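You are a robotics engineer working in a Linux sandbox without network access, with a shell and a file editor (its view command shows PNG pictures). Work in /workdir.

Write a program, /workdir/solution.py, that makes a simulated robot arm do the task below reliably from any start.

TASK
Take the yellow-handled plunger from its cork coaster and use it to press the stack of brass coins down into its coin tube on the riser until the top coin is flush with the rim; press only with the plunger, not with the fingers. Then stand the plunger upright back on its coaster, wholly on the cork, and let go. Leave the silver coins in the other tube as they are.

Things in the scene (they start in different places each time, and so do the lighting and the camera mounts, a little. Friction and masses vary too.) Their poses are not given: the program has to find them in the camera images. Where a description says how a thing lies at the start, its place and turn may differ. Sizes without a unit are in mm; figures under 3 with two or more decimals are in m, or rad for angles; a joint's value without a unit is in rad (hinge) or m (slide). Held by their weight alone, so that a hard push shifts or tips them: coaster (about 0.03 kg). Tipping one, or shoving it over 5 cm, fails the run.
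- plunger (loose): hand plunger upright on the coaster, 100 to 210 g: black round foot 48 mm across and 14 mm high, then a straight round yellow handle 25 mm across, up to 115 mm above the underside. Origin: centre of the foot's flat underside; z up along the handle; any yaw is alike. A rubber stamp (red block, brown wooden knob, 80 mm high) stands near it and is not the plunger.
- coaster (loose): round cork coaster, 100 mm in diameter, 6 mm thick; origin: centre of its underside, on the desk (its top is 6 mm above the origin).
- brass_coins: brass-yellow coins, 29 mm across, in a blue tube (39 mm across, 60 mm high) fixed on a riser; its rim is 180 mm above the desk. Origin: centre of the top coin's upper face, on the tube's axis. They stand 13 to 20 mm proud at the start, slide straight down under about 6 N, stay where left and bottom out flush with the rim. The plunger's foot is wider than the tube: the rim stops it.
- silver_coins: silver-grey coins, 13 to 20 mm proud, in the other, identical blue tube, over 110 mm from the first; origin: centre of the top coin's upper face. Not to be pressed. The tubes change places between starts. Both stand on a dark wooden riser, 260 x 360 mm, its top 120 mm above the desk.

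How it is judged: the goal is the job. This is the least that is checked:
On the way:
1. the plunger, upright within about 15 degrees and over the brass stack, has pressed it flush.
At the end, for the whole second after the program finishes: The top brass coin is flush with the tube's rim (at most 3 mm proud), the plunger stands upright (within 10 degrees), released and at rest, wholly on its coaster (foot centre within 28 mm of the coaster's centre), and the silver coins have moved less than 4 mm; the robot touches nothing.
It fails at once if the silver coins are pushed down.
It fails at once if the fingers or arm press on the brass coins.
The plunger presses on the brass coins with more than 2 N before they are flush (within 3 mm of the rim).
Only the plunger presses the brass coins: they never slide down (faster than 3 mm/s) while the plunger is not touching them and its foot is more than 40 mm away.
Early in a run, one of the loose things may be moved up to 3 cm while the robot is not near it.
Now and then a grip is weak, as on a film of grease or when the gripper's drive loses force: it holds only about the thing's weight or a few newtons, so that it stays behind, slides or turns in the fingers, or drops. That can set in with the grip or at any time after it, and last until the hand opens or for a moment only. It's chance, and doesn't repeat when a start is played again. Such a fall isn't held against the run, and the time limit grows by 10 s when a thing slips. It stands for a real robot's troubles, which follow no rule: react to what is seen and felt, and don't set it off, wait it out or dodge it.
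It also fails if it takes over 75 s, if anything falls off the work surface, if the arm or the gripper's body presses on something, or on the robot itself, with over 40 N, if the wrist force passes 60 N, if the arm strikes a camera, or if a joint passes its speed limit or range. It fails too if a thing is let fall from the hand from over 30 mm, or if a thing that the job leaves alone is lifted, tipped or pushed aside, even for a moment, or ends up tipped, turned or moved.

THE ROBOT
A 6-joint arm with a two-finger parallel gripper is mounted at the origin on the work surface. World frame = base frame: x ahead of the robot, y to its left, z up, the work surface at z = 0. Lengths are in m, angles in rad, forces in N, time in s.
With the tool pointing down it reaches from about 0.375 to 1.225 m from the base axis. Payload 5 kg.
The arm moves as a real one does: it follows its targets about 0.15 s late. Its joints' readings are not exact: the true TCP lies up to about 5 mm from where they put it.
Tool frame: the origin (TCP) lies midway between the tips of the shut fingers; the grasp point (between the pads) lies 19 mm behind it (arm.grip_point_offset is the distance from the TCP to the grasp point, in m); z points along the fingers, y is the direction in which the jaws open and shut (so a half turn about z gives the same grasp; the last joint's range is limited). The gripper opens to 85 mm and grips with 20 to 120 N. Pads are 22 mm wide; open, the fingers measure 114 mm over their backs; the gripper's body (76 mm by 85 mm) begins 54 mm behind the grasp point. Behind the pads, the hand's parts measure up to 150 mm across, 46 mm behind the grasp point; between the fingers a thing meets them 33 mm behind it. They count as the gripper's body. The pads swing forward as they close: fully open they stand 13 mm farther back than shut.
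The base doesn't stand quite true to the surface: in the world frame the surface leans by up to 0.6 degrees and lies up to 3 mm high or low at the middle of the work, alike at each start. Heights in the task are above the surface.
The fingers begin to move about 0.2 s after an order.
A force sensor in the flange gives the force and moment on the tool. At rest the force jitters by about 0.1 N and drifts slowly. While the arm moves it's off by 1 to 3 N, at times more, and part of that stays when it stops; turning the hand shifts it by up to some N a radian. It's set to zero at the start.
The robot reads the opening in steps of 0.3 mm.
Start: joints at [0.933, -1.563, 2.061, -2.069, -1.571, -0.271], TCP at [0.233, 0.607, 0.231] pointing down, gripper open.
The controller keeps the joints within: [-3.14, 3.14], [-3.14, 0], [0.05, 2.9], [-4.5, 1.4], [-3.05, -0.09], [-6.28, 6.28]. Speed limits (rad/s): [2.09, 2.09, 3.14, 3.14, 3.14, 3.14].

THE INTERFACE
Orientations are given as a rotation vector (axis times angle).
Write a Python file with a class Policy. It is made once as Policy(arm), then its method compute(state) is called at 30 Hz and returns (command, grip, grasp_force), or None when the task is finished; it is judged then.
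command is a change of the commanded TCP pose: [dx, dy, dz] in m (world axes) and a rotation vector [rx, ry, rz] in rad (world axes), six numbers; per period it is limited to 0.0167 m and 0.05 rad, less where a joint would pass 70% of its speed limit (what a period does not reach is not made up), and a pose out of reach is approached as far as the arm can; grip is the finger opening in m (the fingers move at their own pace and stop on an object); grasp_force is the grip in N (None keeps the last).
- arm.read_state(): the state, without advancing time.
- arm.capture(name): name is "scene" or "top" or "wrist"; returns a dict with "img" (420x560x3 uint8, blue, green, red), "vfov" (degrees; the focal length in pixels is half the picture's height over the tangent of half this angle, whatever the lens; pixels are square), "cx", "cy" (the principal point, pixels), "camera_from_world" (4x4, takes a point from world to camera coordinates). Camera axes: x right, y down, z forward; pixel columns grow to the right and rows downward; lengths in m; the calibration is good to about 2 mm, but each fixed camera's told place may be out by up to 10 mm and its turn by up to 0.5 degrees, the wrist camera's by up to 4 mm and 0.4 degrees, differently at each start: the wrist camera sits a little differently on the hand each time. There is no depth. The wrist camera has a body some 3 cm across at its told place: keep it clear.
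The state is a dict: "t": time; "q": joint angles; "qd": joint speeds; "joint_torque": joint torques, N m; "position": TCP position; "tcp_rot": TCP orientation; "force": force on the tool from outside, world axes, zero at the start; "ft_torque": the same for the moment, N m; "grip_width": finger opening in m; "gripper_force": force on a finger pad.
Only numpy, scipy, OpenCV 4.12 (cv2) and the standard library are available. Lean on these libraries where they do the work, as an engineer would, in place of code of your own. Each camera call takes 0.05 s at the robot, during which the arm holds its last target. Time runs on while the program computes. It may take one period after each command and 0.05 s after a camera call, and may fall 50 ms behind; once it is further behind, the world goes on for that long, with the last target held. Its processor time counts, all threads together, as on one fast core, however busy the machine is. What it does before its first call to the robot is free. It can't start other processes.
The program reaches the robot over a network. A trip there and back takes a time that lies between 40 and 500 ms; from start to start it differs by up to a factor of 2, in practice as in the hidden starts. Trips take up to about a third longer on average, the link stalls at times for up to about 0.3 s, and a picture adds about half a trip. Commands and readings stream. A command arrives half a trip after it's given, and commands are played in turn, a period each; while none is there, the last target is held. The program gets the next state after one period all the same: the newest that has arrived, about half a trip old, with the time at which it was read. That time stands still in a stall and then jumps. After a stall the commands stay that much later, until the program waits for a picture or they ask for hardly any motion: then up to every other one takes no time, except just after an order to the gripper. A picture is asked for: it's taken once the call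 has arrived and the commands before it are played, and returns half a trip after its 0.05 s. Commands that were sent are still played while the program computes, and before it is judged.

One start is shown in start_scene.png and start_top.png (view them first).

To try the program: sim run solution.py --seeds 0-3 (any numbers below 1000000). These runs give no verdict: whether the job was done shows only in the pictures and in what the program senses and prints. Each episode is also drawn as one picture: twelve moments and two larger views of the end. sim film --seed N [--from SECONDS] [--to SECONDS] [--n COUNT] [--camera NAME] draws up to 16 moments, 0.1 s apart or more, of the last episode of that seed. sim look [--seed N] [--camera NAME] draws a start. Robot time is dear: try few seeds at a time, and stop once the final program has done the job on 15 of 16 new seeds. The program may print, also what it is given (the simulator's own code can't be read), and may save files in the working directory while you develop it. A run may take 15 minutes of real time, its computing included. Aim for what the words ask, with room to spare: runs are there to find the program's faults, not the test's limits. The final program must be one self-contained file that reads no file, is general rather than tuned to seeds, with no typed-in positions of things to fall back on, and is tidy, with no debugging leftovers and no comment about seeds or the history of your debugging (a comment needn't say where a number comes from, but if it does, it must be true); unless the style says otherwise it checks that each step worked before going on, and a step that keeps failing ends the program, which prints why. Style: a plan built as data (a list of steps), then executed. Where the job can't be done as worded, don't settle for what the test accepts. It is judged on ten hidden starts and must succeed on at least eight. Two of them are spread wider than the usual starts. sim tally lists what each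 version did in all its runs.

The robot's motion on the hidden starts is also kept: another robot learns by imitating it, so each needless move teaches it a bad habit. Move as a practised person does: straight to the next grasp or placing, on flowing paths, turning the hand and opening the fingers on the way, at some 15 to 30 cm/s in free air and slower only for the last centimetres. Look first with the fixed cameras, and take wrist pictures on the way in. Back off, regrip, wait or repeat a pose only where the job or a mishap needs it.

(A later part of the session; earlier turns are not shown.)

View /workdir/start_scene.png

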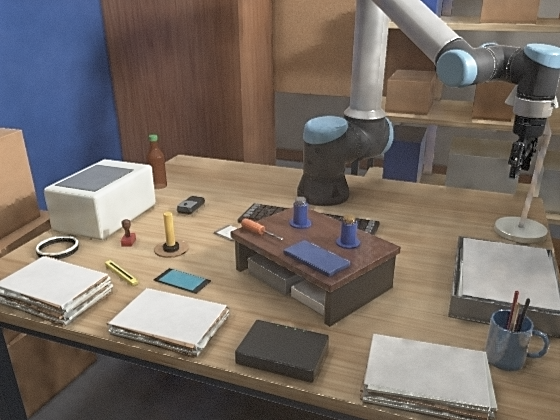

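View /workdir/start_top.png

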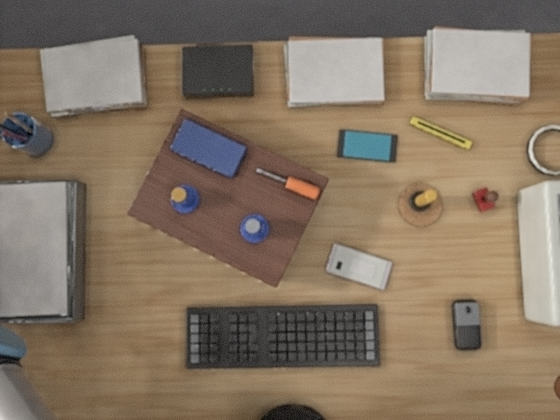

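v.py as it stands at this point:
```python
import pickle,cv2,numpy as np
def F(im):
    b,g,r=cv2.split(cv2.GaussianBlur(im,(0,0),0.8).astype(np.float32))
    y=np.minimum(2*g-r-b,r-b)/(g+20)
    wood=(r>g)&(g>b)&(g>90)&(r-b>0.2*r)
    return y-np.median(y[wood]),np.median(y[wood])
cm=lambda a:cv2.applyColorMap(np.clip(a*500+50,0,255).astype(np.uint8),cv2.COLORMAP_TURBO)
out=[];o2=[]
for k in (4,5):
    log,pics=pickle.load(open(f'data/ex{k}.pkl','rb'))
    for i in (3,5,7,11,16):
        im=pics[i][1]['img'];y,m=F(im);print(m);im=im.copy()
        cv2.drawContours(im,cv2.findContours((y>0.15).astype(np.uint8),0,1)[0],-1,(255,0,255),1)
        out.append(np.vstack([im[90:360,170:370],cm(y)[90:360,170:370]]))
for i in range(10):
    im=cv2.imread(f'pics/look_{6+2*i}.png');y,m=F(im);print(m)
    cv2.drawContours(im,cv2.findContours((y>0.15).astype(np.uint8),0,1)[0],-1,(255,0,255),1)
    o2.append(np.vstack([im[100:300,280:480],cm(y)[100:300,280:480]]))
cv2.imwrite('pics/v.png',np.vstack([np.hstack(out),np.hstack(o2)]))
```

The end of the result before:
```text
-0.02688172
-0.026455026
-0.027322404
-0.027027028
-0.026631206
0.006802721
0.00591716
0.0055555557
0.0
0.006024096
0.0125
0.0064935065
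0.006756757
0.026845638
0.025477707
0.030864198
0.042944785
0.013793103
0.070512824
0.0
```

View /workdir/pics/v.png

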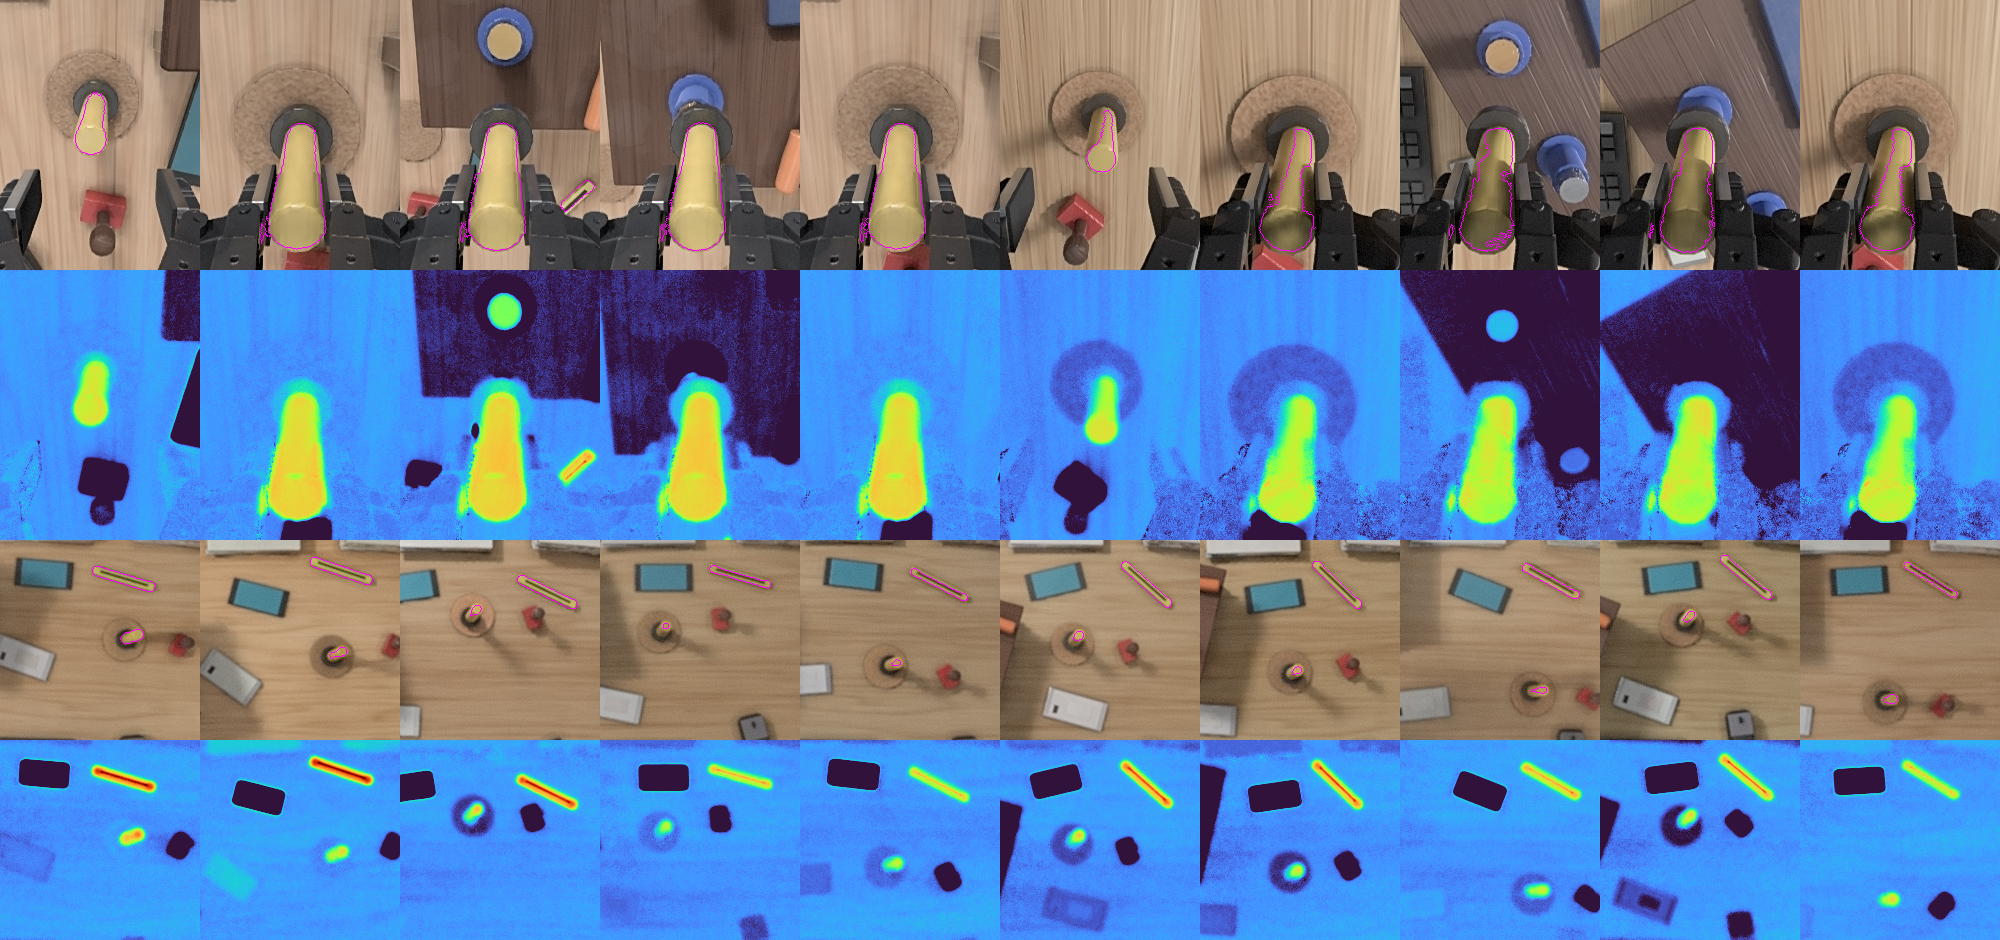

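```bash
cd /workdir; cat > solution.py <<'E'
"""Press the brass coins flush with the plunger, then stand the plunger back on its coaster.

The job is a list of steps (Policy.make_plan). Each step checks its own result and raises a Mishap
if it did not work; the plan is then built anew from what is known. Poses are 4x4 matrices.
"""
from collections import Counter, namedtuple

import cv2
import numpy as np
from scipy.optimize import least_squares
from scipy.spatial.transform import Rotation

# ---- The things (m) ----
FOOT_RADIUS, FOOT_HEIGHT = 0.024, 0.014
HANDLE_RADIUS, PLUNGER_HEIGHT = 0.0125, 0.115
COASTER_RADIUS, COASTER_HEIGHT = 0.050, 0.006
RISER_HEIGHT, RIM_HEIGHT, MOST_PROUD = 0.120, 0.180, 0.020
TUBE_RADIUS, FLANGE_RADIUS, FLANGE_HEIGHT = 0.0195, 0.029, 0.004
COIN_RADIUS, COIN_HEIGHT = 0.0145, 0.1965

Cylinder = namedtuple("Cylinder", "radius bottom top")
HANDLE = Cylinder(HANDLE_RADIUS, FOOT_HEIGHT, PLUNGER_HEIGHT)
FOOT = Cylinder(FOOT_RADIUS, 0.0, FOOT_HEIGHT)
FLANGE = Cylinder(FLANGE_RADIUS, RISER_HEIGHT, RISER_HEIGHT + FLANGE_HEIGHT)
TUBE = Cylinder(TUBE_RADIUS, RISER_HEIGHT, RIM_HEIGHT)

# ---- The motion (m, s, N, rad) ----
PERIOD = 1 / 30
SPEED, ACCELERATION, TURN_RATE = 0.28, 0.7, 0.9
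PRESS_SPEED, CREEP_SPEED = 0.04, 0.008
OPENING, GRIP_FORCE = 0.055, 25.0
GRASP_HEIGHT = 0.093            # grasp point above the plunger's underside
HOVER = 0.085                   # the look before a grasp is taken this far back from it
SAFE_HEIGHT = RIM_HEIGHT + MOST_PROUD + 0.04
PRESS_FORCE, TOUCH_FORCE, BUMP_FORCE = 13.0, 4.0, 25.0
MAX_TRIES = 3
UP = np.array([0.0, 0.0, 1.0])


class Mishap(Exception):
    """A step did not do what it should."""


# =====================================================================================================
# Geometry
# =====================================================================================================
def pose(position, rotation=np.eye(3)):
    matrix = np.eye(4)
    matrix[:3, :3], matrix[:3, 3] = rotation, position
    return matrix


def apply(matrix, points):
    return np.asarray(points) @ matrix[:3, :3].T + matrix[:3, 3]


def turn(rotvec):
    return Rotation.from_rotvec(rotvec).as_matrix()


def turn_between(start, end):
    return Rotation.from_matrix(end[:3, :3] @ start[:3, :3].T).as_rotvec()


def unit(vector):
    return vector / np.linalg.norm(vector, axis=-1, keepdims=True)


def shifted(matrix, offset):
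    return pose(matrix[:3, 3] + offset, matrix[:3, :3])


def at_height(point, z):
    return np.array([point[0], point[1], z])


def lean(body):
    """Angle between a body's z axis and the vertical."""
    return np.arccos(np.clip(body[2, 2], -1, 1))


def pointing_down(yaw):
    return turn(yaw * UP) @ np.diag([1.0, -1.0, -1.0])


def nudged(body, change, pivot=GRASP_HEIGHT):
    """The body shifted by change[:3] and turned by change[3:] about a point of its axis (its own axes)."""
    rotation = cv2.Rodrigues(np.array([change[3], change[4], 0.0]))[0]
    return body @ pose(change[:3] + pivot * UP - rotation @ (pivot * UP), rotation)


def circle(count):
    angles = np.linspace(0, 2 * np.pi, count, endpoint=False)
    return np.column_stack([np.cos(angles), np.sin(angles)])


def rim_points(*cylinders):
    return np.vstack([np.column_stack([c.radius * circle(24), np.full(24, z)])
                      for c in cylinders for z in (c.bottom, c.top)])


def visible_edges(cylinder, eye):
    """Points on the edges of a cylinder that are seen from `eye`, and their tangents (body frame)."""
    toward = np.arctan2(eye[1], eye[0])
    half = np.arccos(min(1.0, cylinder.radius / max(np.hypot(eye[0], eye[1]), 1e-9)))
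    around = np.linspace(-np.pi, np.pi, 40, endpoint=False)
    rows = []
    for z, end_seen in ((cylinder.bottom, eye[2] < cylinder.bottom), (cylinder.top, eye[2] > cylinder.top)):
        rows += [(toward + a, z, 1.0) for a in around if end_seen or abs(a) < half]
    if half > 0:
        heights = np.arange(cylinder.bottom + 0.004, cylinder.top - 0.002, 0.005)
        rows += [(toward + side, z, 0.0) for side in (-half, half) for z in heights]
    angle, z, on_end = np.array(rows).T
    points = np.column_stack([cylinder.radius * np.cos(angle), cylinder.radius * np.sin(angle), z])
    return points, np.column_stack([-np.sin(angle) * on_end, np.cos(angle) * on_end, 1 - on_end])


# =====================================================================================================
# Vision
# =====================================================================================================
DIRECTIONS = circle(32)


class View:
    """One picture, its camera model and the colour maps drawn from it."""

    def __init__(self, shot):
        self.image = shot["img"]
        self.focal = self.image.shape[0] / 2 / np.tan(np.radians(shot["vfov"]) / 2)
        self.centre = np.array([shot["cx"], shot["cy"]])
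        self.from_world = np.asarray(shot["camera_from_world"])
        self.pose = np.linalg.inv(self.from_world)
        self.eye = self.pose[:3, 3]
        smooth = cv2.GaussianBlur(self.image.astype(np.float32), (0, 0), 0.8)
        b, g, r = cv2.split(smooth)
        self.grey = (b + g + r) / 3
        self.warm = (r - b) / (r + b + 20)
        self.blue = (b - np.maximum(r, g)) / (b + 25)
        yellow = np.minimum(1.6 * g - 0.6 * r - b, 1.5 * (r - b)) / (g + 10)
        wood = ((r > g) & (g > b) & (g > 90) & (r - b > 0.2 * r))[::4, ::4]
        self.yellow = yellow - (np.median(yellow[::4, ::4][wood]) if wood.any() else 0.0)
        self.tones = cv2.merge([np.log(self.grey + 20), self.warm, self.yellow.astype(np.float32)])

    def project(self, points):
        local = apply(self.from_world, points)
        return local[..., :2] / local[..., 2:] * self.focal + self.centre

    def on_level(self, pixel, z):
        """The point at height z that is seen at a pixel."""
        ray = self.pose[:3, :3] @ np.append((np.asarray(pixel) - self.centre) / self.focal, 1.0)
        return self.eye + ray * (z - self.eye[2]) / ray[2]

    def pixel_size(self, point):
        return apply(self.from_world, point)[2] / self.focal

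    @staticmethod
    def sample(layer, pixels):
        pixels = np.asarray(pixels, np.float32)
        values = cv2.remap(layer, pixels.reshape(-1, pixels.shape[-2], 2), None, cv2.INTER_LINEAR,
                           borderMode=cv2.BORDER_REPLICATE)
        return values.reshape(pixels.shape[:-1] + layer.shape[2:])


def outlines(mask, min_area):
    contours = cv2.findContours(mask.astype(np.uint8), cv2.RETR_EXTERNAL, cv2.CHAIN_APPROX_SIMPLE)[0]
    return [c for c in contours if cv2.contourArea(c) >= min_area]


def extent(pixels):
    """How far a set of pixels reaches in each direction: a description of its convex outline."""
    return (np.reshape(pixels, (-1, 2)) @ DIRECTIONS.T).max(axis=0)


def middle(reach):
    return 2 * reach @ DIRECTIONS / len(DIRECTIONS)


def yellow_blobs(view):
    """Extents of the yellow patches, each cut at a level that suits its own strength."""
    blobs = []
    for contour in outlines(view.yellow > 0.07, 30):
        x, y, w, h = cv2.boundingRect(contour)
        inside = cv2.drawContours(np.zeros((h, w), np.uint8), [contour], 0, 1, -1, offset=(-x, -y)) > 0
        patch = view.yellow[y:y + h, x:x + w]
        core = (inside & (patch > 0.4 * np.percentile(patch[inside], 90))).astype(np.uint8)
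        size = 3 if contour.size and cv2.contourArea(contour) < 2000 else 9
        kernel = cv2.getStructuringElement(cv2.MORPH_ELLIPSE, (size, size))
        parts = outlines(cv2.morphologyEx(core, cv2.MORPH_OPEN, kernel), 20)
        if parts:
            blobs.append(extent(max(parts, key=cv2.contourArea) + (x, y)) + 0.5)
    return blobs


def fit_outline(view, body, points, reach, spread):
    """Move a body (by about `spread` per freedom) until its outline matches; gives it and the misfit."""
    def misfit(x):
        return extent(view.project(apply(nudged(body, x * spread), points))) - reach

    def residuals(x):
        error = misfit(x)
        return np.concatenate([error / (1 + error ** 2) ** 0.25, 0.7 * x])

    x = least_squares(residuals, np.zeros(5), method="lm", xtol=1e-3, ftol=1e-3).x
    body_fit = nudged(body, x * spread)
    return body_fit, np.abs(misfit(x)).mean() * view.pixel_size(apply(body_fit, points.mean(axis=0)))


def fit_plunger_edges(view, body, spread):
    """Refine the plunger's pose on the sharp edges of its handle and foot."""
    for search in (5.0, 3.0, 2.0):
        eye = apply(np.linalg.inv(body), view.eye)
        handle, foot = visible_edges(HANDLE, eye), visible_edges(FOOT, eye)
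        cover = extent(view.project(apply(body, rim_points(HANDLE))))
        clear = (view.project(apply(body, foot[0])) @ DIRECTIONS.T - cover).max(axis=1) > 2
        points, tangents = (np.vstack([h, f[clear]]) for h, f in zip(handle, foot))
        pixels = view.project(apply(body, points))
        normals = unit(view.project(apply(body, points + 1e-4 * tangents)) - pixels)[:, ::-1] * (1, -1)
        steps = np.arange(-search, search + 0.1, 0.25)
        line = pixels[:, None] + steps[:, None] * normals[:, None]
        across = 0.5 * normals[:, None]
        contrast = np.linalg.norm(view.sample(view.tones, line + across)
                                  - view.sample(view.tones, line - across), axis=2)
        best = (contrast * np.exp(-0.5 * (steps / search) ** 2)).argmax(axis=1)
        found = line[np.arange(len(best)), best]
        weight = np.minimum(contrast[np.arange(len(best)), best] / 0.08, 1.0)

        def residuals(x):
            error = ((view.project(apply(nudged(body, x * spread), points)) - found) * normals).sum(axis=1)
            return np.concatenate([weight * error / np.sqrt(0.5 + error ** 2), 0.5 * x])

        body = nudged(body, least_squares(residuals, np.zeros(5), method="lm", xtol=1e-3, ftol=1e-3).x * spread)
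    return body


def foot_darkness(view, body):
    """Share of the foot, beside the handle, that looks black."""
    ring = np.column_stack([0.019 * circle(24), np.full(24, FOOT_HEIGHT / 2 if lean(body) > 1 else FOOT_HEIGHT)])
    pixels = view.project(apply(body, ring))
    handle = view.project(apply(body, rim_points(HANDLE)))
    pixels = pixels[(pixels @ DIRECTIONS.T - extent(handle)).max(axis=1) > 0.5]
    if len(pixels) == 0:
        return 0.0
    bright = view.sample(view.grey, (handle + handle.mean(axis=0)) / 2).max()
    return np.mean((view.sample(view.grey, pixels) < 0.75 * bright) & (view.sample(view.blue, pixels) < 0.15))


def find_standing_plunger(view, level, near=None):
    """Pose of the plunger where it stands on a support at about this level, or None."""
    spread = np.array([0.03, 0.03, 0.003, 0.002, 0.002])
    candidates = []
    for reach in yellow_blobs(view):
        body = pose(at_height(view.on_level(middle(reach), level + 0.075), level))
        if near is not None and np.linalg.norm(body[:2, 3] - near[:2]) > 0.08:
            continue
        body, misfit = fit_outline(view, body, rim_points(HANDLE), reach, spread)
        darkness = foot_darkness(view, body)
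        if misfit < 0.006 and darkness > 0.4:
            candidates.append((misfit / darkness, body))
    return min(candidates, key=lambda c: c[0])[1] if candidates else None


def find_held_plunger(view, expected):
    """Pose of the plunger in the fingers, or None. Its y axis lies along the jaws, which centre it."""
    points = rim_points(HANDLE)
    wanted = extent(view.project(apply(expected, points)))
    blobs = yellow_blobs(view)
    if not blobs:
        return None
    spread = np.array([0.004, 0.003, 0.015, 0.003, 0.08])
    body, misfit = fit_outline(view, expected, points, min(blobs, key=lambda b: np.abs(b - wanted).sum()), spread)
    return fit_plunger_edges(view, body, spread) if misfit < 0.003 else None


def find_tubes(view, level):
    """(foot point of the axis, warmth of the coins' colour) of each blue tube in view."""
    tubes = []
    points = rim_points(FLANGE, TUBE)
    for contour in outlines(view.blue > 0.2, 120):
        reach = extent(contour) + 0.5
        body = pose(at_height(view.on_level(middle(reach), level + RISER_HEIGHT), level))
        size = reach.mean() * view.pixel_size(apply(body, RISER_HEIGHT * UP))
        if not 0.7 < size / FLANGE_RADIUS < 1.6:
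            continue
        body, misfit = fit_outline(view, body, points, reach, np.array([0.03, 0.03, 0.002, 1e-4, 1e-4]))
        if misfit < 0.003:
            face = np.column_stack([0.4 * COIN_RADIUS * circle(12), np.full(12, COIN_HEIGHT - 0.005)])
            tubes.append((at_height(body[:3, 3], level),
                          float(view.sample(view.warm, view.project(apply(body, face))).mean())))
    return tubes


def find_coaster(view, near):
    """Centre of the coaster's top, looked for around a point at that height, or None."""
    cell, half, search = 0.001, 100, 42
    grid = np.arange(-half, half + 1) * cell
    plane = near + np.stack(np.meshgrid(grid, grid, [0.0]), axis=-1)[:, :, 0]
    pixels = view.project(plane)
    flat = view.sample(view.tones, pixels)
    grey = view.sample(view.grey, pixels)
    wooden = (view.sample(view.warm, pixels) > 0.06) & (grey > 0.4 * np.median(grey)) & (flat[..., 2] < 0.07)
    usable = cv2.erode(wooden.astype(np.uint8), np.ones((7, 7), np.uint8))
    dx, dy = cv2.Sobel(flat, -1, 1, 0) / 8, cv2.Sobel(flat, -1, 0, 1) / 8
    gain = np.array([1, 3, 3], np.float32) ** 2
    xx, yy, xy = (dx * dx) @ gain, (dy * dy) @ gain, (dx * dy) @ gain
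    scale = usable / (xx + yy + 0.015 ** 2)
    # Each edge votes by how squarely it crosses the radius; straight wood grain cancels out on a circle.
    offsets = np.arange(-half + search, half - search + 1) * cell
    u, v = np.meshgrid(offsets, offsets)
    ring = np.exp(-0.5 * ((np.hypot(u, v) - COASTER_RADIUS) / cell) ** 2)
    angle = 2 * np.arctan2(v, u)
    votes = sum(cv2.matchTemplate((layer * scale).astype(np.float32),
                                  (ring * wave / ring.sum()).astype(np.float32), cv2.TM_CCORR)
                for layer, wave in ((xx - yy, np.cos(angle)), (2 * xy, np.sin(angle))))
    _, score, _, (column, row) = cv2.minMaxLoc(votes)
    print("coaster score", round(score, 3))
    return near + np.array([column - search, row - search, 0]) * cell if score > 0.1 else None


# =====================================================================================================
# Motion
# =====================================================================================================
def rounded(points, radius):
    """Closely spaced points along a polyline whose corners are rounded."""
    points = [p for i, p in enumerate(points) if i == 0 or np.linalg.norm(p - points[i - 1]) > 1e-5]
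    curve = [points[0]]
    t = np.linspace(0, 1, 25)[:, None]
    for i in range(1, len(points) - 1):
        corner, ends = points[i], []
        for j in (i - 1, i + 1):
            leg = points[j] - corner
            share = 1.0 if j in (0, len(points) - 1) else 0.5
            ends.append(corner + leg * min(share, radius / np.linalg.norm(leg)))
        curve.extend((1 - t) ** 2 * ends[0] + 2 * t * (1 - t) * corner + t ** 2 * ends[1])
    curve = np.array(curve + [points[-1]])
    distance = np.append(0, np.cumsum(np.linalg.norm(np.diff(curve, axis=0), axis=1)))
    even = np.linspace(0, distance[-1], max(int(distance[-1] / 0.002), 10))
    return np.column_stack([np.interp(even, distance, c) for c in curve.T]), distance[-1]


def trajectory(start, goal, via, radius, slow_end, turning):
    """One tool pose per period, from rest to rest. The turn is made in the `turning` part of the way."""
    curve, length = rounded([start[:3, 3], *via, goal[:3, 3]], radius)
    share = np.linspace(0, 1, len(curve))
    step = max(length, 1e-4) / (len(curve) - 1)
    rotvec = turn_between(start, goal)
    progress = np.clip((share - turning[0]) / (turning[1] - turning[0]), 0, 1)
    progress = progress ** 2 * (3 - 2 * progress)
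    bend = np.linalg.norm(np.gradient(np.gradient(curve, axis=0), axis=0), axis=1) / step ** 2
    speed = np.minimum(SPEED, np.sqrt(ACCELERATION / (bend + 1e-6)))
    speed = np.minimum(speed, TURN_RATE * step / (np.gradient(progress) * np.linalg.norm(rotvec) + 1e-9))
    speed[(1 - share) * length < slow_end] = np.minimum(speed, PRESS_SPEED)[(1 - share) * length < slow_end]
    speed[[0, -1]] = 0
    for order in (range(len(speed)), range(len(speed) - 1, -1, -1)):
        for i, j in zip(order, order[1:]):
            speed[j] = min(speed[j], np.sqrt(speed[i] ** 2 + 2 * ACCELERATION * step))
    times = np.append(0, np.cumsum(2 * step / (speed[1:] + speed[:-1])))
    ticks = np.linspace(0, times[-1], int(np.ceil(times[-1] / PERIOD)) + 1)[1:]
    positions = np.column_stack([np.interp(ticks, times, c) for c in curve.T])
    rotations = turn(np.interp(ticks, times, progress)[:, None] * rotvec) @ start[:3, :3]
    return [pose(p, r) for p, r in zip(positions, rotations)]


class Robot:
    """The arm and gripper. Its motions are generators that yield one commanded tool pose per period."""

    def __init__(self, arm):
        self.arm = arm
        self.state = arm.read_state()
        self.target = self.measured()
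        self.grip = self.state["grip_width"]
        self.carrying = False
        self.weak_grip = False
        self.camera_mount = np.linalg.inv(self.target) @ self.look("wrist").pose

    def measured(self):
        return pose(self.state["position"], turn(self.state["tcp_rot"]))

    def look(self, camera):
        view = View(self.arm.capture(camera))
        self.state = self.arm.read_state()
        return view

    def tool_in(self, wrist_view):
        """Where the tool was when a wrist picture was taken."""
        return wrist_view.pose @ np.linalg.inv(self.camera_mount)

    def has_handle(self):
        return 0.7 < self.state["grip_width"] / (2 * HANDLE_RADIUS) < 1.25

    def watch_grip(self):
        if self.carrying and not self.has_handle():
            self.carrying = False
            raise Mishap("the plunger slipped out of the fingers")
        if self.carrying and self.state["gripper_force"] < 0.4 * GRIP_FORCE:
            self.weak_grip = True

    def move(self, goal, via=(), radius=0.09, slow_end=0.0, turning=(0.0, 1.0)):
        """Follow a rounded path; brake if the plunger is lost, give way if something is hit."""
        path = trajectory(self.target, goal, via, radius, slow_end, turning)
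        rest_force = self.state["force"].copy()
        for i, waypoint in enumerate(path):
            if np.linalg.norm(self.state["force"] - rest_force) > BUMP_FORCE:
                yield from self.give_way(self.state["force"] - rest_force)
                raise Mishap("bumped into something")
            try:
                self.watch_grip()
            except Mishap:
                for k in (0, 1, 1, 2, 2, 2):
                    yield path[min(i + k, len(path) - 1)]
                raise
            yield waypoint

    def give_way(self, force):
        goal = shifted(self.measured(), 0.01 * unit(force))
        for waypoint in trajectory(self.target, goal, (), 0.0, 0.0, (0.0, 1.0)):
            yield waypoint

    def feel_down(self, rest_force, force, lead, depth):
        """Creep down until the load passes `force`; gives the tool's height there, or None after `depth`.

        Readings come late and the arm is stiff, so the target never runs more than `lead` (plus the
        arm's give under the load) ahead of the last height read. That bounds the force at any delay.
        """
        start = self.target[2, 3]
        deadline = self.state["t"] + 15.0
        while self.target[2, 3] > start - depth and self.state["t"] < deadline:
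            self.watch_grip()
            load, height = self.state["force"][2] - rest_force, self.state["position"][2]
            if load > force:
                yield shifted(self.target, (height - self.target[2, 3]) * UP)
                return height
            floor = min(height, start) - lead - max(load, 0.0) / 20e3
            yield shifted(self.target, np.clip(floor - self.target[2, 3], -CREEP_SPEED * PERIOD, 0.0) * UP)
        return None

    def hold(self, seconds):
        for _ in range(round(seconds / PERIOD)):
            yield self.target

    def wait_for(self, condition, seconds):
        for _ in range(round(seconds / PERIOD)):
            if condition():
                break
            yield self.target
        return condition()


# =====================================================================================================
# The job
# =====================================================================================================
Step = namedtuple("Step", "name action")


class Policy:
    def __init__(self, arm):
        self.robot = Robot(arm)
        self.desk = 0.0             # height of the desk as the arm and the wrist camera measure it
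        self.brass = self.silver = self.coaster = None
        self.plunger = None         # its pose while it is out of the hand
        self.hold = None            # its pose in the tool frame while it is held
        self.yaw = 0.0
        self.rest_force = 0.0
        self.pressed = False
        self.commands = self.execute()

    def compute(self, state):
        robot = self.robot
        robot.state = state
        target = next(self.commands, None)
        if target is None:
            return None
        change = np.concatenate([target[:3, 3] - robot.target[:3, 3], turn_between(robot.target, target)])
        robot.target = target
        return change, robot.grip, GRIP_FORCE

    # ---- Plan ----
    def make_plan(self):
        """The steps that remain, given what is known."""
        pick = [Step("look at the plunger from above it", self.approach),
                Step("grasp the plunger", self.grasp)]
        press = [Step("carry the plunger to the brass coins", self.carry_to_tube),
                 Step("press the coins flush", self.press)]
        put_back = [Step("carry the plunger to the coaster", self.carry_to_coaster),
                    Step("stand it on the cork", self.set_down),
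                    Step("let go", self.let_go)]
        plan = []
        if self.brass is None:
            plan.append(Step("find the things", self.survey))
        if not self.robot.carrying:
            plan += pick
        if not self.pressed:
            plan += press
        return plan + put_back

    def execute(self):
        failures = Counter()
        plan = self.make_plan()
        while plan:
            step = plan.pop(0)
            try:
                yield from step.action()
                print(f"{self.robot.state['t']:5.1f} s  done: {step.name}")
            except Mishap as mishap:
                print(f"{self.robot.state['t']:5.1f} s  failed to {step.name}: {mishap}")
                failures[step.name] += 1
                if failures[step.name] >= MAX_TRIES:
                    print(f"Giving up: could not {step.name} in {MAX_TRIES} tries ({mishap}).")
                    return
                plan = self.make_plan()
        print("The brass coins are flush and the plunger stands on its coaster.")

    # ---- Poses ----
    def grasp_pose(self):
        grasp_point = apply(self.plunger, GRASP_HEIGHT * UP)
        return pose(grasp_point - self.robot.arm.grip_point_offset * UP, pointing_down(self.yaw))

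    def tool_for(self, foot):
        """Tool pose that holds the plunger upright with its foot at a point."""
        return pose(foot, turn(self.yaw * UP)) @ np.linalg.inv(self.hold)

    def foot(self):
        return (self.robot.target @ self.hold)[:3, 3]

    def carry(self, foot, via, **options):
        """Move the held plunger's foot along a path."""
        goal = self.tool_for(foot)
        yield from self.robot.move(goal, [p + goal[:3, 3] - foot for p in via], **options)

    def check_hold(self, view):
        """Measure how the plunger sits in the fingers; gives how far its foot has moved there."""
        tool = self.robot.tool_in(view)
        plunger = find_held_plunger(view, tool @ self.hold)
        self.robot.watch_grip()
        if plunger is None:
            raise Mishap("the plunger is not seen in the fingers")
        before, self.hold = self.hold, np.linalg.inv(tool) @ plunger
        print("hold", np.round(self.hold[:3, 3] * 1e3, 1), np.round(np.degrees(self.hold[:2, 2]), 1))
        return np.linalg.norm(self.hold[:3, 3] - before[:3, 3])

    # ---- Steps ----
    def survey(self):
        yield self.robot.target
        view = self.robot.look("top")
        tubes = sorted(find_tubes(view, self.desk), key=lambda tube: tube[1])
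        if len(tubes) != 2 or tubes[1][1] - tubes[0][1] < 0.08:
            raise Mishap("no pair of tubes with brass and silver coins in view")
        self.plunger = find_standing_plunger(view, self.desk + COASTER_HEIGHT)
        if self.plunger is None:
            raise Mishap("no plunger in view")
        (self.silver, _), (self.brass, _) = tubes
        way = self.brass - self.plunger[:3, 3]
        self.yaw = np.arctan2(way[1], way[0])   # the wrist camera leads on the way to the tube
        print(tubes, self.plunger[:3, 3])

    def approach(self):
        robot = self.robot
        robot.grip = OPENING
        here, hover = robot.target[:3, 3], shifted(self.grasp_pose(), (HOVER + 0.02) * UP)
        goal = hover[:3, 3]
        via = []
        if np.linalg.norm((goal - here)[:2]) > 0.1:
            way = unit(at_height(goal - here, 0))
            height = max(self.desk + SAFE_HEIGHT + 0.01, goal[2])
            via = [at_height(here + 0.05 * way, height), at_height(goal - 0.04 * way, height)]
        yield from robot.move(hover, via)
        view = robot.look("wrist")
        plunger = find_standing_plunger(view, self.plunger[2, 3], self.plunger[:3, 3])
        if plunger is None:
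            raise Mishap("the plunger is not where it was")
        print("outline", plunger[:3, 3])
        self.plunger = pose(fit_plunger_edges(view, plunger, np.array([0.01, 0.01, 0.004, 0.005, 0.005]))[:3, 3])
        print("edges", self.plunger[:3, 3])

    def grasp(self):
        robot = self.robot
        goal = self.grasp_pose()
        yield from robot.move(goal, [goal[:3, 3] + 0.07 * UP], radius=0.03)
        robot.grip = 0.0
        yield from robot.hold(0.6)
        view = robot.look("wrist")
        if not (yield from robot.wait_for(lambda: robot.has_handle() and robot.state["gripper_force"] > 10, 0.6)):
            raise Mishap("the fingers did not close firmly on the handle")
        robot.carrying, robot.weak_grip = True, False
        self.hold = np.linalg.inv(goal) @ pose(self.plunger[:3, 3], turn(self.yaw * UP))
        self.check_hold(view)
        if self.coaster is None:
            foot = self.foot()
            self.desk = foot[2] - COASTER_HEIGHT
            centre = find_coaster(view, foot)
            self.coaster = foot if centre is None else centre
            print("coaster", self.coaster, foot)

    def carry_to_tube(self):
        height = self.desk + SAFE_HEIGHT
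        short = 0.06 * np.array([np.cos(self.yaw), np.sin(self.yaw), 0.0])
        yield from self.carry(at_height(self.brass - short, height - 0.005), [at_height(self.foot(), height)])
        view = self.robot.look("wrist")
        self.check_hold(view)
        tubes = [t for t in find_tubes(view, self.desk) if np.linalg.norm((t[0] - self.brass)[:2]) < 0.045]
        print(tubes)
        if not tubes or tubes[0][1] < 0.08:
            raise Mishap("the brass coins are not seen")
        self.brass = tubes[0][0]
        self.rest_force = self.robot.state["force"][2]

    def press(self):
        robot = self.robot
        rim = self.desk + RIM_HEIGHT
        above = at_height(self.brass, self.foot()[2])
        yield from self.carry(at_height(self.brass, rim + 0.007), [above], radius=0.02, slow_end=0.018)
        height = yield from robot.feel_down(self.rest_force, PRESS_FORCE, lead=0.0015, depth=0.06)
        if height is None:
            raise Mishap("the plunger met no firm stop")
        print("stop", self.foot()[2] - rim)
        self.pressed = True

    def carry_to_coaster(self):
        height = self.desk + SAFE_HEIGHT
        via = [at_height(self.foot(), height), at_height(self.coaster, height)]
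        yield from self.carry(self.coaster + 0.045 * UP, via)
        view = self.robot.look("wrist")
        self.check_hold(view)
        centre = find_coaster(view, self.coaster)
        print("coaster", centre)
        if centre is not None:
            self.coaster = centre
        self.rest_force = self.robot.state["force"][2]

    def set_down(self):
        yield from self.carry(self.coaster + 0.002 * UP, [self.coaster + 0.025 * UP], radius=0.02, slow_end=0.01)
        height = yield from self.robot.feel_down(self.rest_force, TOUCH_FORCE, lead=0.0009, depth=0.045)
        if height is None:
            raise Mishap("the foot did not touch the coaster")
        print("touch", self.foot()[2] - self.coaster[2])

    def let_go(self):
        robot = self.robot
        robot.carrying, robot.grip = False, OPENING
        self.plunger = pose(self.coaster)
        if not (yield from robot.wait_for(lambda: robot.state["grip_width"] > 0.03, 2.0)):
            raise Mishap("the fingers did not open")
        yield from robot.move(shifted(robot.target, HOVER * UP))
        view = robot.look("wrist")
        plunger = find_standing_plunger(view, self.coaster[2], self.coaster)
        if plunger is None or np.linalg.norm(plunger[:2, 3] - self.coaster[:2]) > 0.02:
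            raise Mishap("the plunger does not stand on the coaster")
        print("final", plunger[:3, 3] - self.coaster)
E
cat > t1.py <<'E'
import pickle,cv2,numpy as np,time,solution as S
np.set_printoptions(precision=4,suppress=True)
def draw(v,b,parts=(S.HANDLE,S.FOOT),k=3):
    im=cv2.resize(v.image,None,fx=k,fy=k,interpolation=cv2.INTER_CUBIC)
    for c in parts:
        for p in v.project(S.apply(b,S.visible_edges(c,S.apply(np.linalg.inv(b),v.eye))[0])): cv2.circle(im,tuple(np.round((p+.5)*k-.5).astype(int).tolist()),1,(255,0,255),-1)
    return im
if __name__=='__main__':
  ref=pickle.load(open('data/cap0.pkl','rb'))
  for f in [f'pics/look_{6+2*i}.png' for i in range(12)]+['start_top.png']:
    v=S.View(dict(ref['top'],img=cv2.imread(f)));t=time.time()
    p=S.find_standing_plunger(v,0.006);print([(np.round(a[:2],3),round(b,2)) for a,b in S.find_tubes(v,0)],None if p is None else (p[:3,3],S.foot_darkness(v,p)),round(time.time()-t,3))
  out=[]
  for k in (4,5):
    log,pics=pickle.load(open(f'data/ex{k}.pkl','rb'))
    mount=np.linalg.inv(S.pose(ref['st']['position'],S.turn(ref['st']['tcp_rot'])))@np.linalg.inv(ref['wrist']['camera_from_world'])
    for i,(n,c,st) in enumerate(pics):
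        if n=='scene':continue
        t=time.time();v=S.View(c);t1=time.time()-t
        print(k,i,n,'tubes',S.find_tubes(v,0))
        if n=='top': continue
        if st['grip_width']>0.04:
            b=S.find_standing_plunger(v,0.006)
            if b is None: print('none');continue
            b2=S.fit_plunger_edges(v,b,np.array([0.01, 0.01, 0.004, 0.005, 0.005]));print('   stand',b[:3,3],b2[:3,3]);b=b2;P=b[:3,3]
        else:
            tool=v.pose@np.linalg.inv(mount)
            b=S.find_held_plunger(v,tool@S.pose([0,0,0.074],np.diag([1.,-1,-1])));h=np.linalg.inv(tool)@b;print('   held',h[:3,3]*1e3,np.degrees(h[:2,2]))
        print('   ',S.find_coaster(v,S.at_height(P,0.006)),round(t1,3),round(time.time()-t,3))
        if i in(3,5,7):out.append(draw(v,b)[270:1080,600:1020])
  cv2.imwrite('pics/v.png',np.hstack(out))
E
python3 t1.py
```

View /workdir/pics/v.png

```text
[(array([0.568, 0.154]), 0.31)] (array([ 0.5546, -0.291 ,  0.008 ]), np.float64(1.0)) 0.013
[(array([0.381, 0.277]), -0.0), (array([0.424, 0.138]), 0.31)] (array([ 0.5171, -0.2984,  0.0084]), np.float64(1.0)) 0.01
[(array([0.528, 0.32 ]), -0.01), (array([0.548, 0.19 ]), 0.3)] (array([ 0.6136, -0.1622,  0.0059]), np.float64(1.0)) 0.009
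[(array([0.563, 0.133]), -0.01)] (array([ 0.5792, -0.1404,  0.0046]), np.float64(1.0)) 0.009
[(array([0.549, 0.21 ]), -0.02)] (array([ 0.4971, -0.2014,  0.0069]), np.float64(1.0)) 0.009
[(array([0.482, 0.1  ]), 0.29), (array([0.531, 0.23 ]), -0.0)] (array([ 0.5574, -0.1682,  0.005 ]), np.float64(1.0)) 0.008
[(array([0.573, 0.069]), 0.3), (array([0.601, 0.214]), -0.01)] (array([ 0.4797, -0.2063,  0.0048]), np.float64(1.0)) 0.009
[(array([0.59, 0.28]), -0.01), (array([0.604, 0.139]), 0.3)] (array([ 0.4354, -0.296 ,  0.0077]), np.float64(1.0)) 0.01
[(array([0.512, 0.116]), -0.04), (array([0.583, 0.249]), 0.29)] (array([ 0.6018, -0.1934,  0.0055]), np.float64(1.0)) 0.01
[(array([0.598, 0.156]), 0.3)] (array([ 0.418 , -0.1902,  0.0077]), np.float64(1.0)) 0.01
[(array([0.495, 0.227]), 0.31), (array([0.553, 0.108]), -0.02)] (array([ 0.4993, -0.2182,  0.0072]), np.float64(1.0)) 0.01
[(array([0.527, 0.196]), -0.01)] (array([ 0.4971, -0.1737,  0.0074]), np.float64(1.0)) 0.01
[(array([0.486, 0.06 ]), -0.01), (array([0.552, 0.207]), 0.3)] (array([ 0.5513, -0.3184,  0.0077]), np.float64(1.0)) 0.01
4 0 top tubes [(array([0.6055, 0.0015, 0.    ]), 0.2886650264263153), (array([0.613 , 0.1612, 0.    ]), -0.013858180493116379)]
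4 2 wrist tubes [(array([0.5999, 0.0014, 0.    ]), 0.22298403084278107)]
   stand [ 0.4528 -0.15    0.0135] [ 0.4435 -0.1622 -0.005 ]
coaster score 0.239
    [ 0.4425 -0.1512  0.006 ] 0.002 0.024
4 3 wrist tubes []
   stand [ 0.4519 -0.1506  0.0126] [ 0.4511 -0.1549  0.0045]
coaster score 0.311
    [ 0.4471 -0.1499  0.006 ] 0.002 0.019
4 4 wrist tubes []
   stand [ 0.4524 -0.1525  0.0062] [ 0.4522 -0.1552  0.0035]
coaster score 0.304
    [ 0.4462 -0.1502  0.006 ] 0.003 0.021
4 5 wrist tubes []
   held [-3.1619  0.1349 70.6815] [ 1.976  -0.4755]
coaster score 0.288
    [ 0.4472 -0.1502  0.006 ] 0.002 0.02
4 6 wrist tubes []
   held [-3.2345  0.198  69.7859] [ 2.4661 -0.5211]
coaster score 0.384
    [ 0.4452 -0.1492  0.006 ] 0.004 0.027
4 7 wrist tubes [(array([0.5993, 0.0001, 0.    ]), 0.22997762262821198)]
   held [-4.3042  0.1128 75.7865] [ 0.3036 -0.3196]
coaster score 0.37
    [ 0.4442 -0.1522  0.006 ] 0.002 0.026
4 9 top tubes [(array([0.6129, 0.1614, 0.    ]), -0.014869577251374722)]
4 10 wrist tubes [(array([0.6   , 0.0013, 0.    ]), 0.22536355257034302)]
   held [-3.9962  0.0451 75.4007] [ 0.3636 -0.2045]
coaster score 0.384
    [ 0.4432 -0.1552  0.006 ] 0.003 0.027
4 11 wrist tubes []
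   held [-0.4993 -0.5779 68.3991] [ 1.7083 -0.2917]
coaster score 0.324
    [ 0.4422 -0.1572  0.006 ] 0.002 0.027
4 12 wrist tubes []
   held [-4.1067 -0.8264 75.6429] [0.2554 0.3111]
coaster score 0.323
    [ 0.4442 -0.1502  0.006 ] 0.002 0.034
4 14 wrist tubes [(array([0.5997, 0.0008, 0.    ]), 0.22761233150959015)]
   held [-3.0731 -0.1015 69.1222] [ 2.9686 -0.0731]
coaster score 0.343
    [ 0.4432 -0.1552  0.006 ] 0.003 0.027
4 15 wrist tubes []
   held [-3.0979  0.2155 68.1656] [ 3.9787 -0.6388]
coaster score 0.312
    [ 0.4462 -0.1502  0.006 ] 0.004 0.022
4 16 wrist tubes []
   held [-4.3565 -0.0571 76.5394] [-0.0841 -0.076 ]
coaster score 0.285
    [ 0.4472 -0.1502  0.006 ] 0.003 0.027
4 17 wrist tubes []
   stand [ 0.4525 -0.1517  0.011 ] [ 0.4521 -0.1563  0.0024]
coaster score 0.322
    [ 0.4481 -0.1493  0.006 ] 0.002 0.02
5 0 top tubes [(array([0.4286, 0.2835, 0.    ]), 0.30432507395744324), (array([0.4972, 0.1564, 0.    ]), -0.017214378342032433)]
5 2 wrist tubes [(array([0.4305, 0.2745, 0.    ]), 0.22666728496551514)]
none
5 3 wrist tubes []
   stand [ 0.4994 -0.2081  0.0068] [ 0.4988 -0.2103  0.0027]
coaster score 0.51
    [ 0.4928 -0.2123  0.006 ] 0.003 0.019
5 4 wrist tubes []
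   stand [ 0.5001 -0.2092  0.0036] [ 0.4993 -0.2104  0.002 ]
coaster score 0.552
    [ 0.4923 -0.2124  0.006 ] 0.002 0.019
5 5 wrist tubes []
   held [-5.9943 -2.8536 78.5128] [-0.9836 -0.8448]
coaster score 0.452
    [ 0.4933 -0.2124  0.006 ] 0.003 0.024
5 6 wrist tubes []
   held [-4.9893 -2.5497 72.3974] [ 1.7885 -0.8783]
coaster score 0.457
    [ 0.4893 -0.2084  0.006 ] 0.003 0.018
5 7 wrist tubes [(array([0.5012, 0.1425, 0.    ]), -0.02059883438050747), (array([0.4307, 0.2736, 0.    ]), 0.2265225648880005)]
   held [-6.1253 -2.8178 77.5379] [-0.2328 -0.8159]
coaster score 0.135
    [ 0.5253 -0.1924  0.006 ] 0.002 0.022
5 9 top tubes [(array([0.4972, 0.1563, 0.    ]), -0.01571505330502987)]
5 10 wrist tubes [(array([0.502 , 0.1417, 0.    ]), -0.027299895882606506), (array([0.4307, 0.2744, 0.    ]), 0.2282734513282776)]
   held [-6.3072 -2.9945 78.1534] [-0.4383 -0.7308]
coaster score 0.115
    [ 0.5413 -0.2524  0.006 ] 0.002 0.023
5 11 wrist tubes []
   held [-6.4132 -3.2135 77.6383] [-0.1144 -0.5982]
coaster score 0.12
    [ 0.5393 -0.1974  0.006 ] 0.002 0.021
5 12 wrist tubes []
   held [-5.9684 -3.5874 74.2147] [ 1.2447 -0.0362]
coaster score 0.099
    None 0.002 0.02
5 14 wrist tubes [(array([0.5034, 0.1425, 0.    ]), -0.05033927783370018), (array([0.4301, 0.2739, 0.    ]), 0.22785329818725586)]
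   held [-5.9385 -2.8086 75.762 ] [ 0.5748 -0.6085]
coaster score 0.117
    [ 0.5413 -0.2444  0.006 ] 0.002 0.023
5 15 wrist tubes []
   held [-6.2456 -2.7997 79.756 ] [-1.569  -0.9166]
coaster score 0.479
    [ 0.4923 -0.2124  0.006 ] 0.002 0.021
5 16 wrist tubes []
   held [-5.8414 -2.8885 78.3994] [-0.9475 -0.7969]
coaster score 0.451
    [ 0.4923 -0.2124  0.006 ] 0.003 0.021
5 17 wrist tubes []
   stand [ 0.4961 -0.2091  0.0058] [ 0.4952 -0.2111  0.0015]
coaster score 0.519
    [ 0.4922 -0.2121  0.006 ] 0.003 0.019
```

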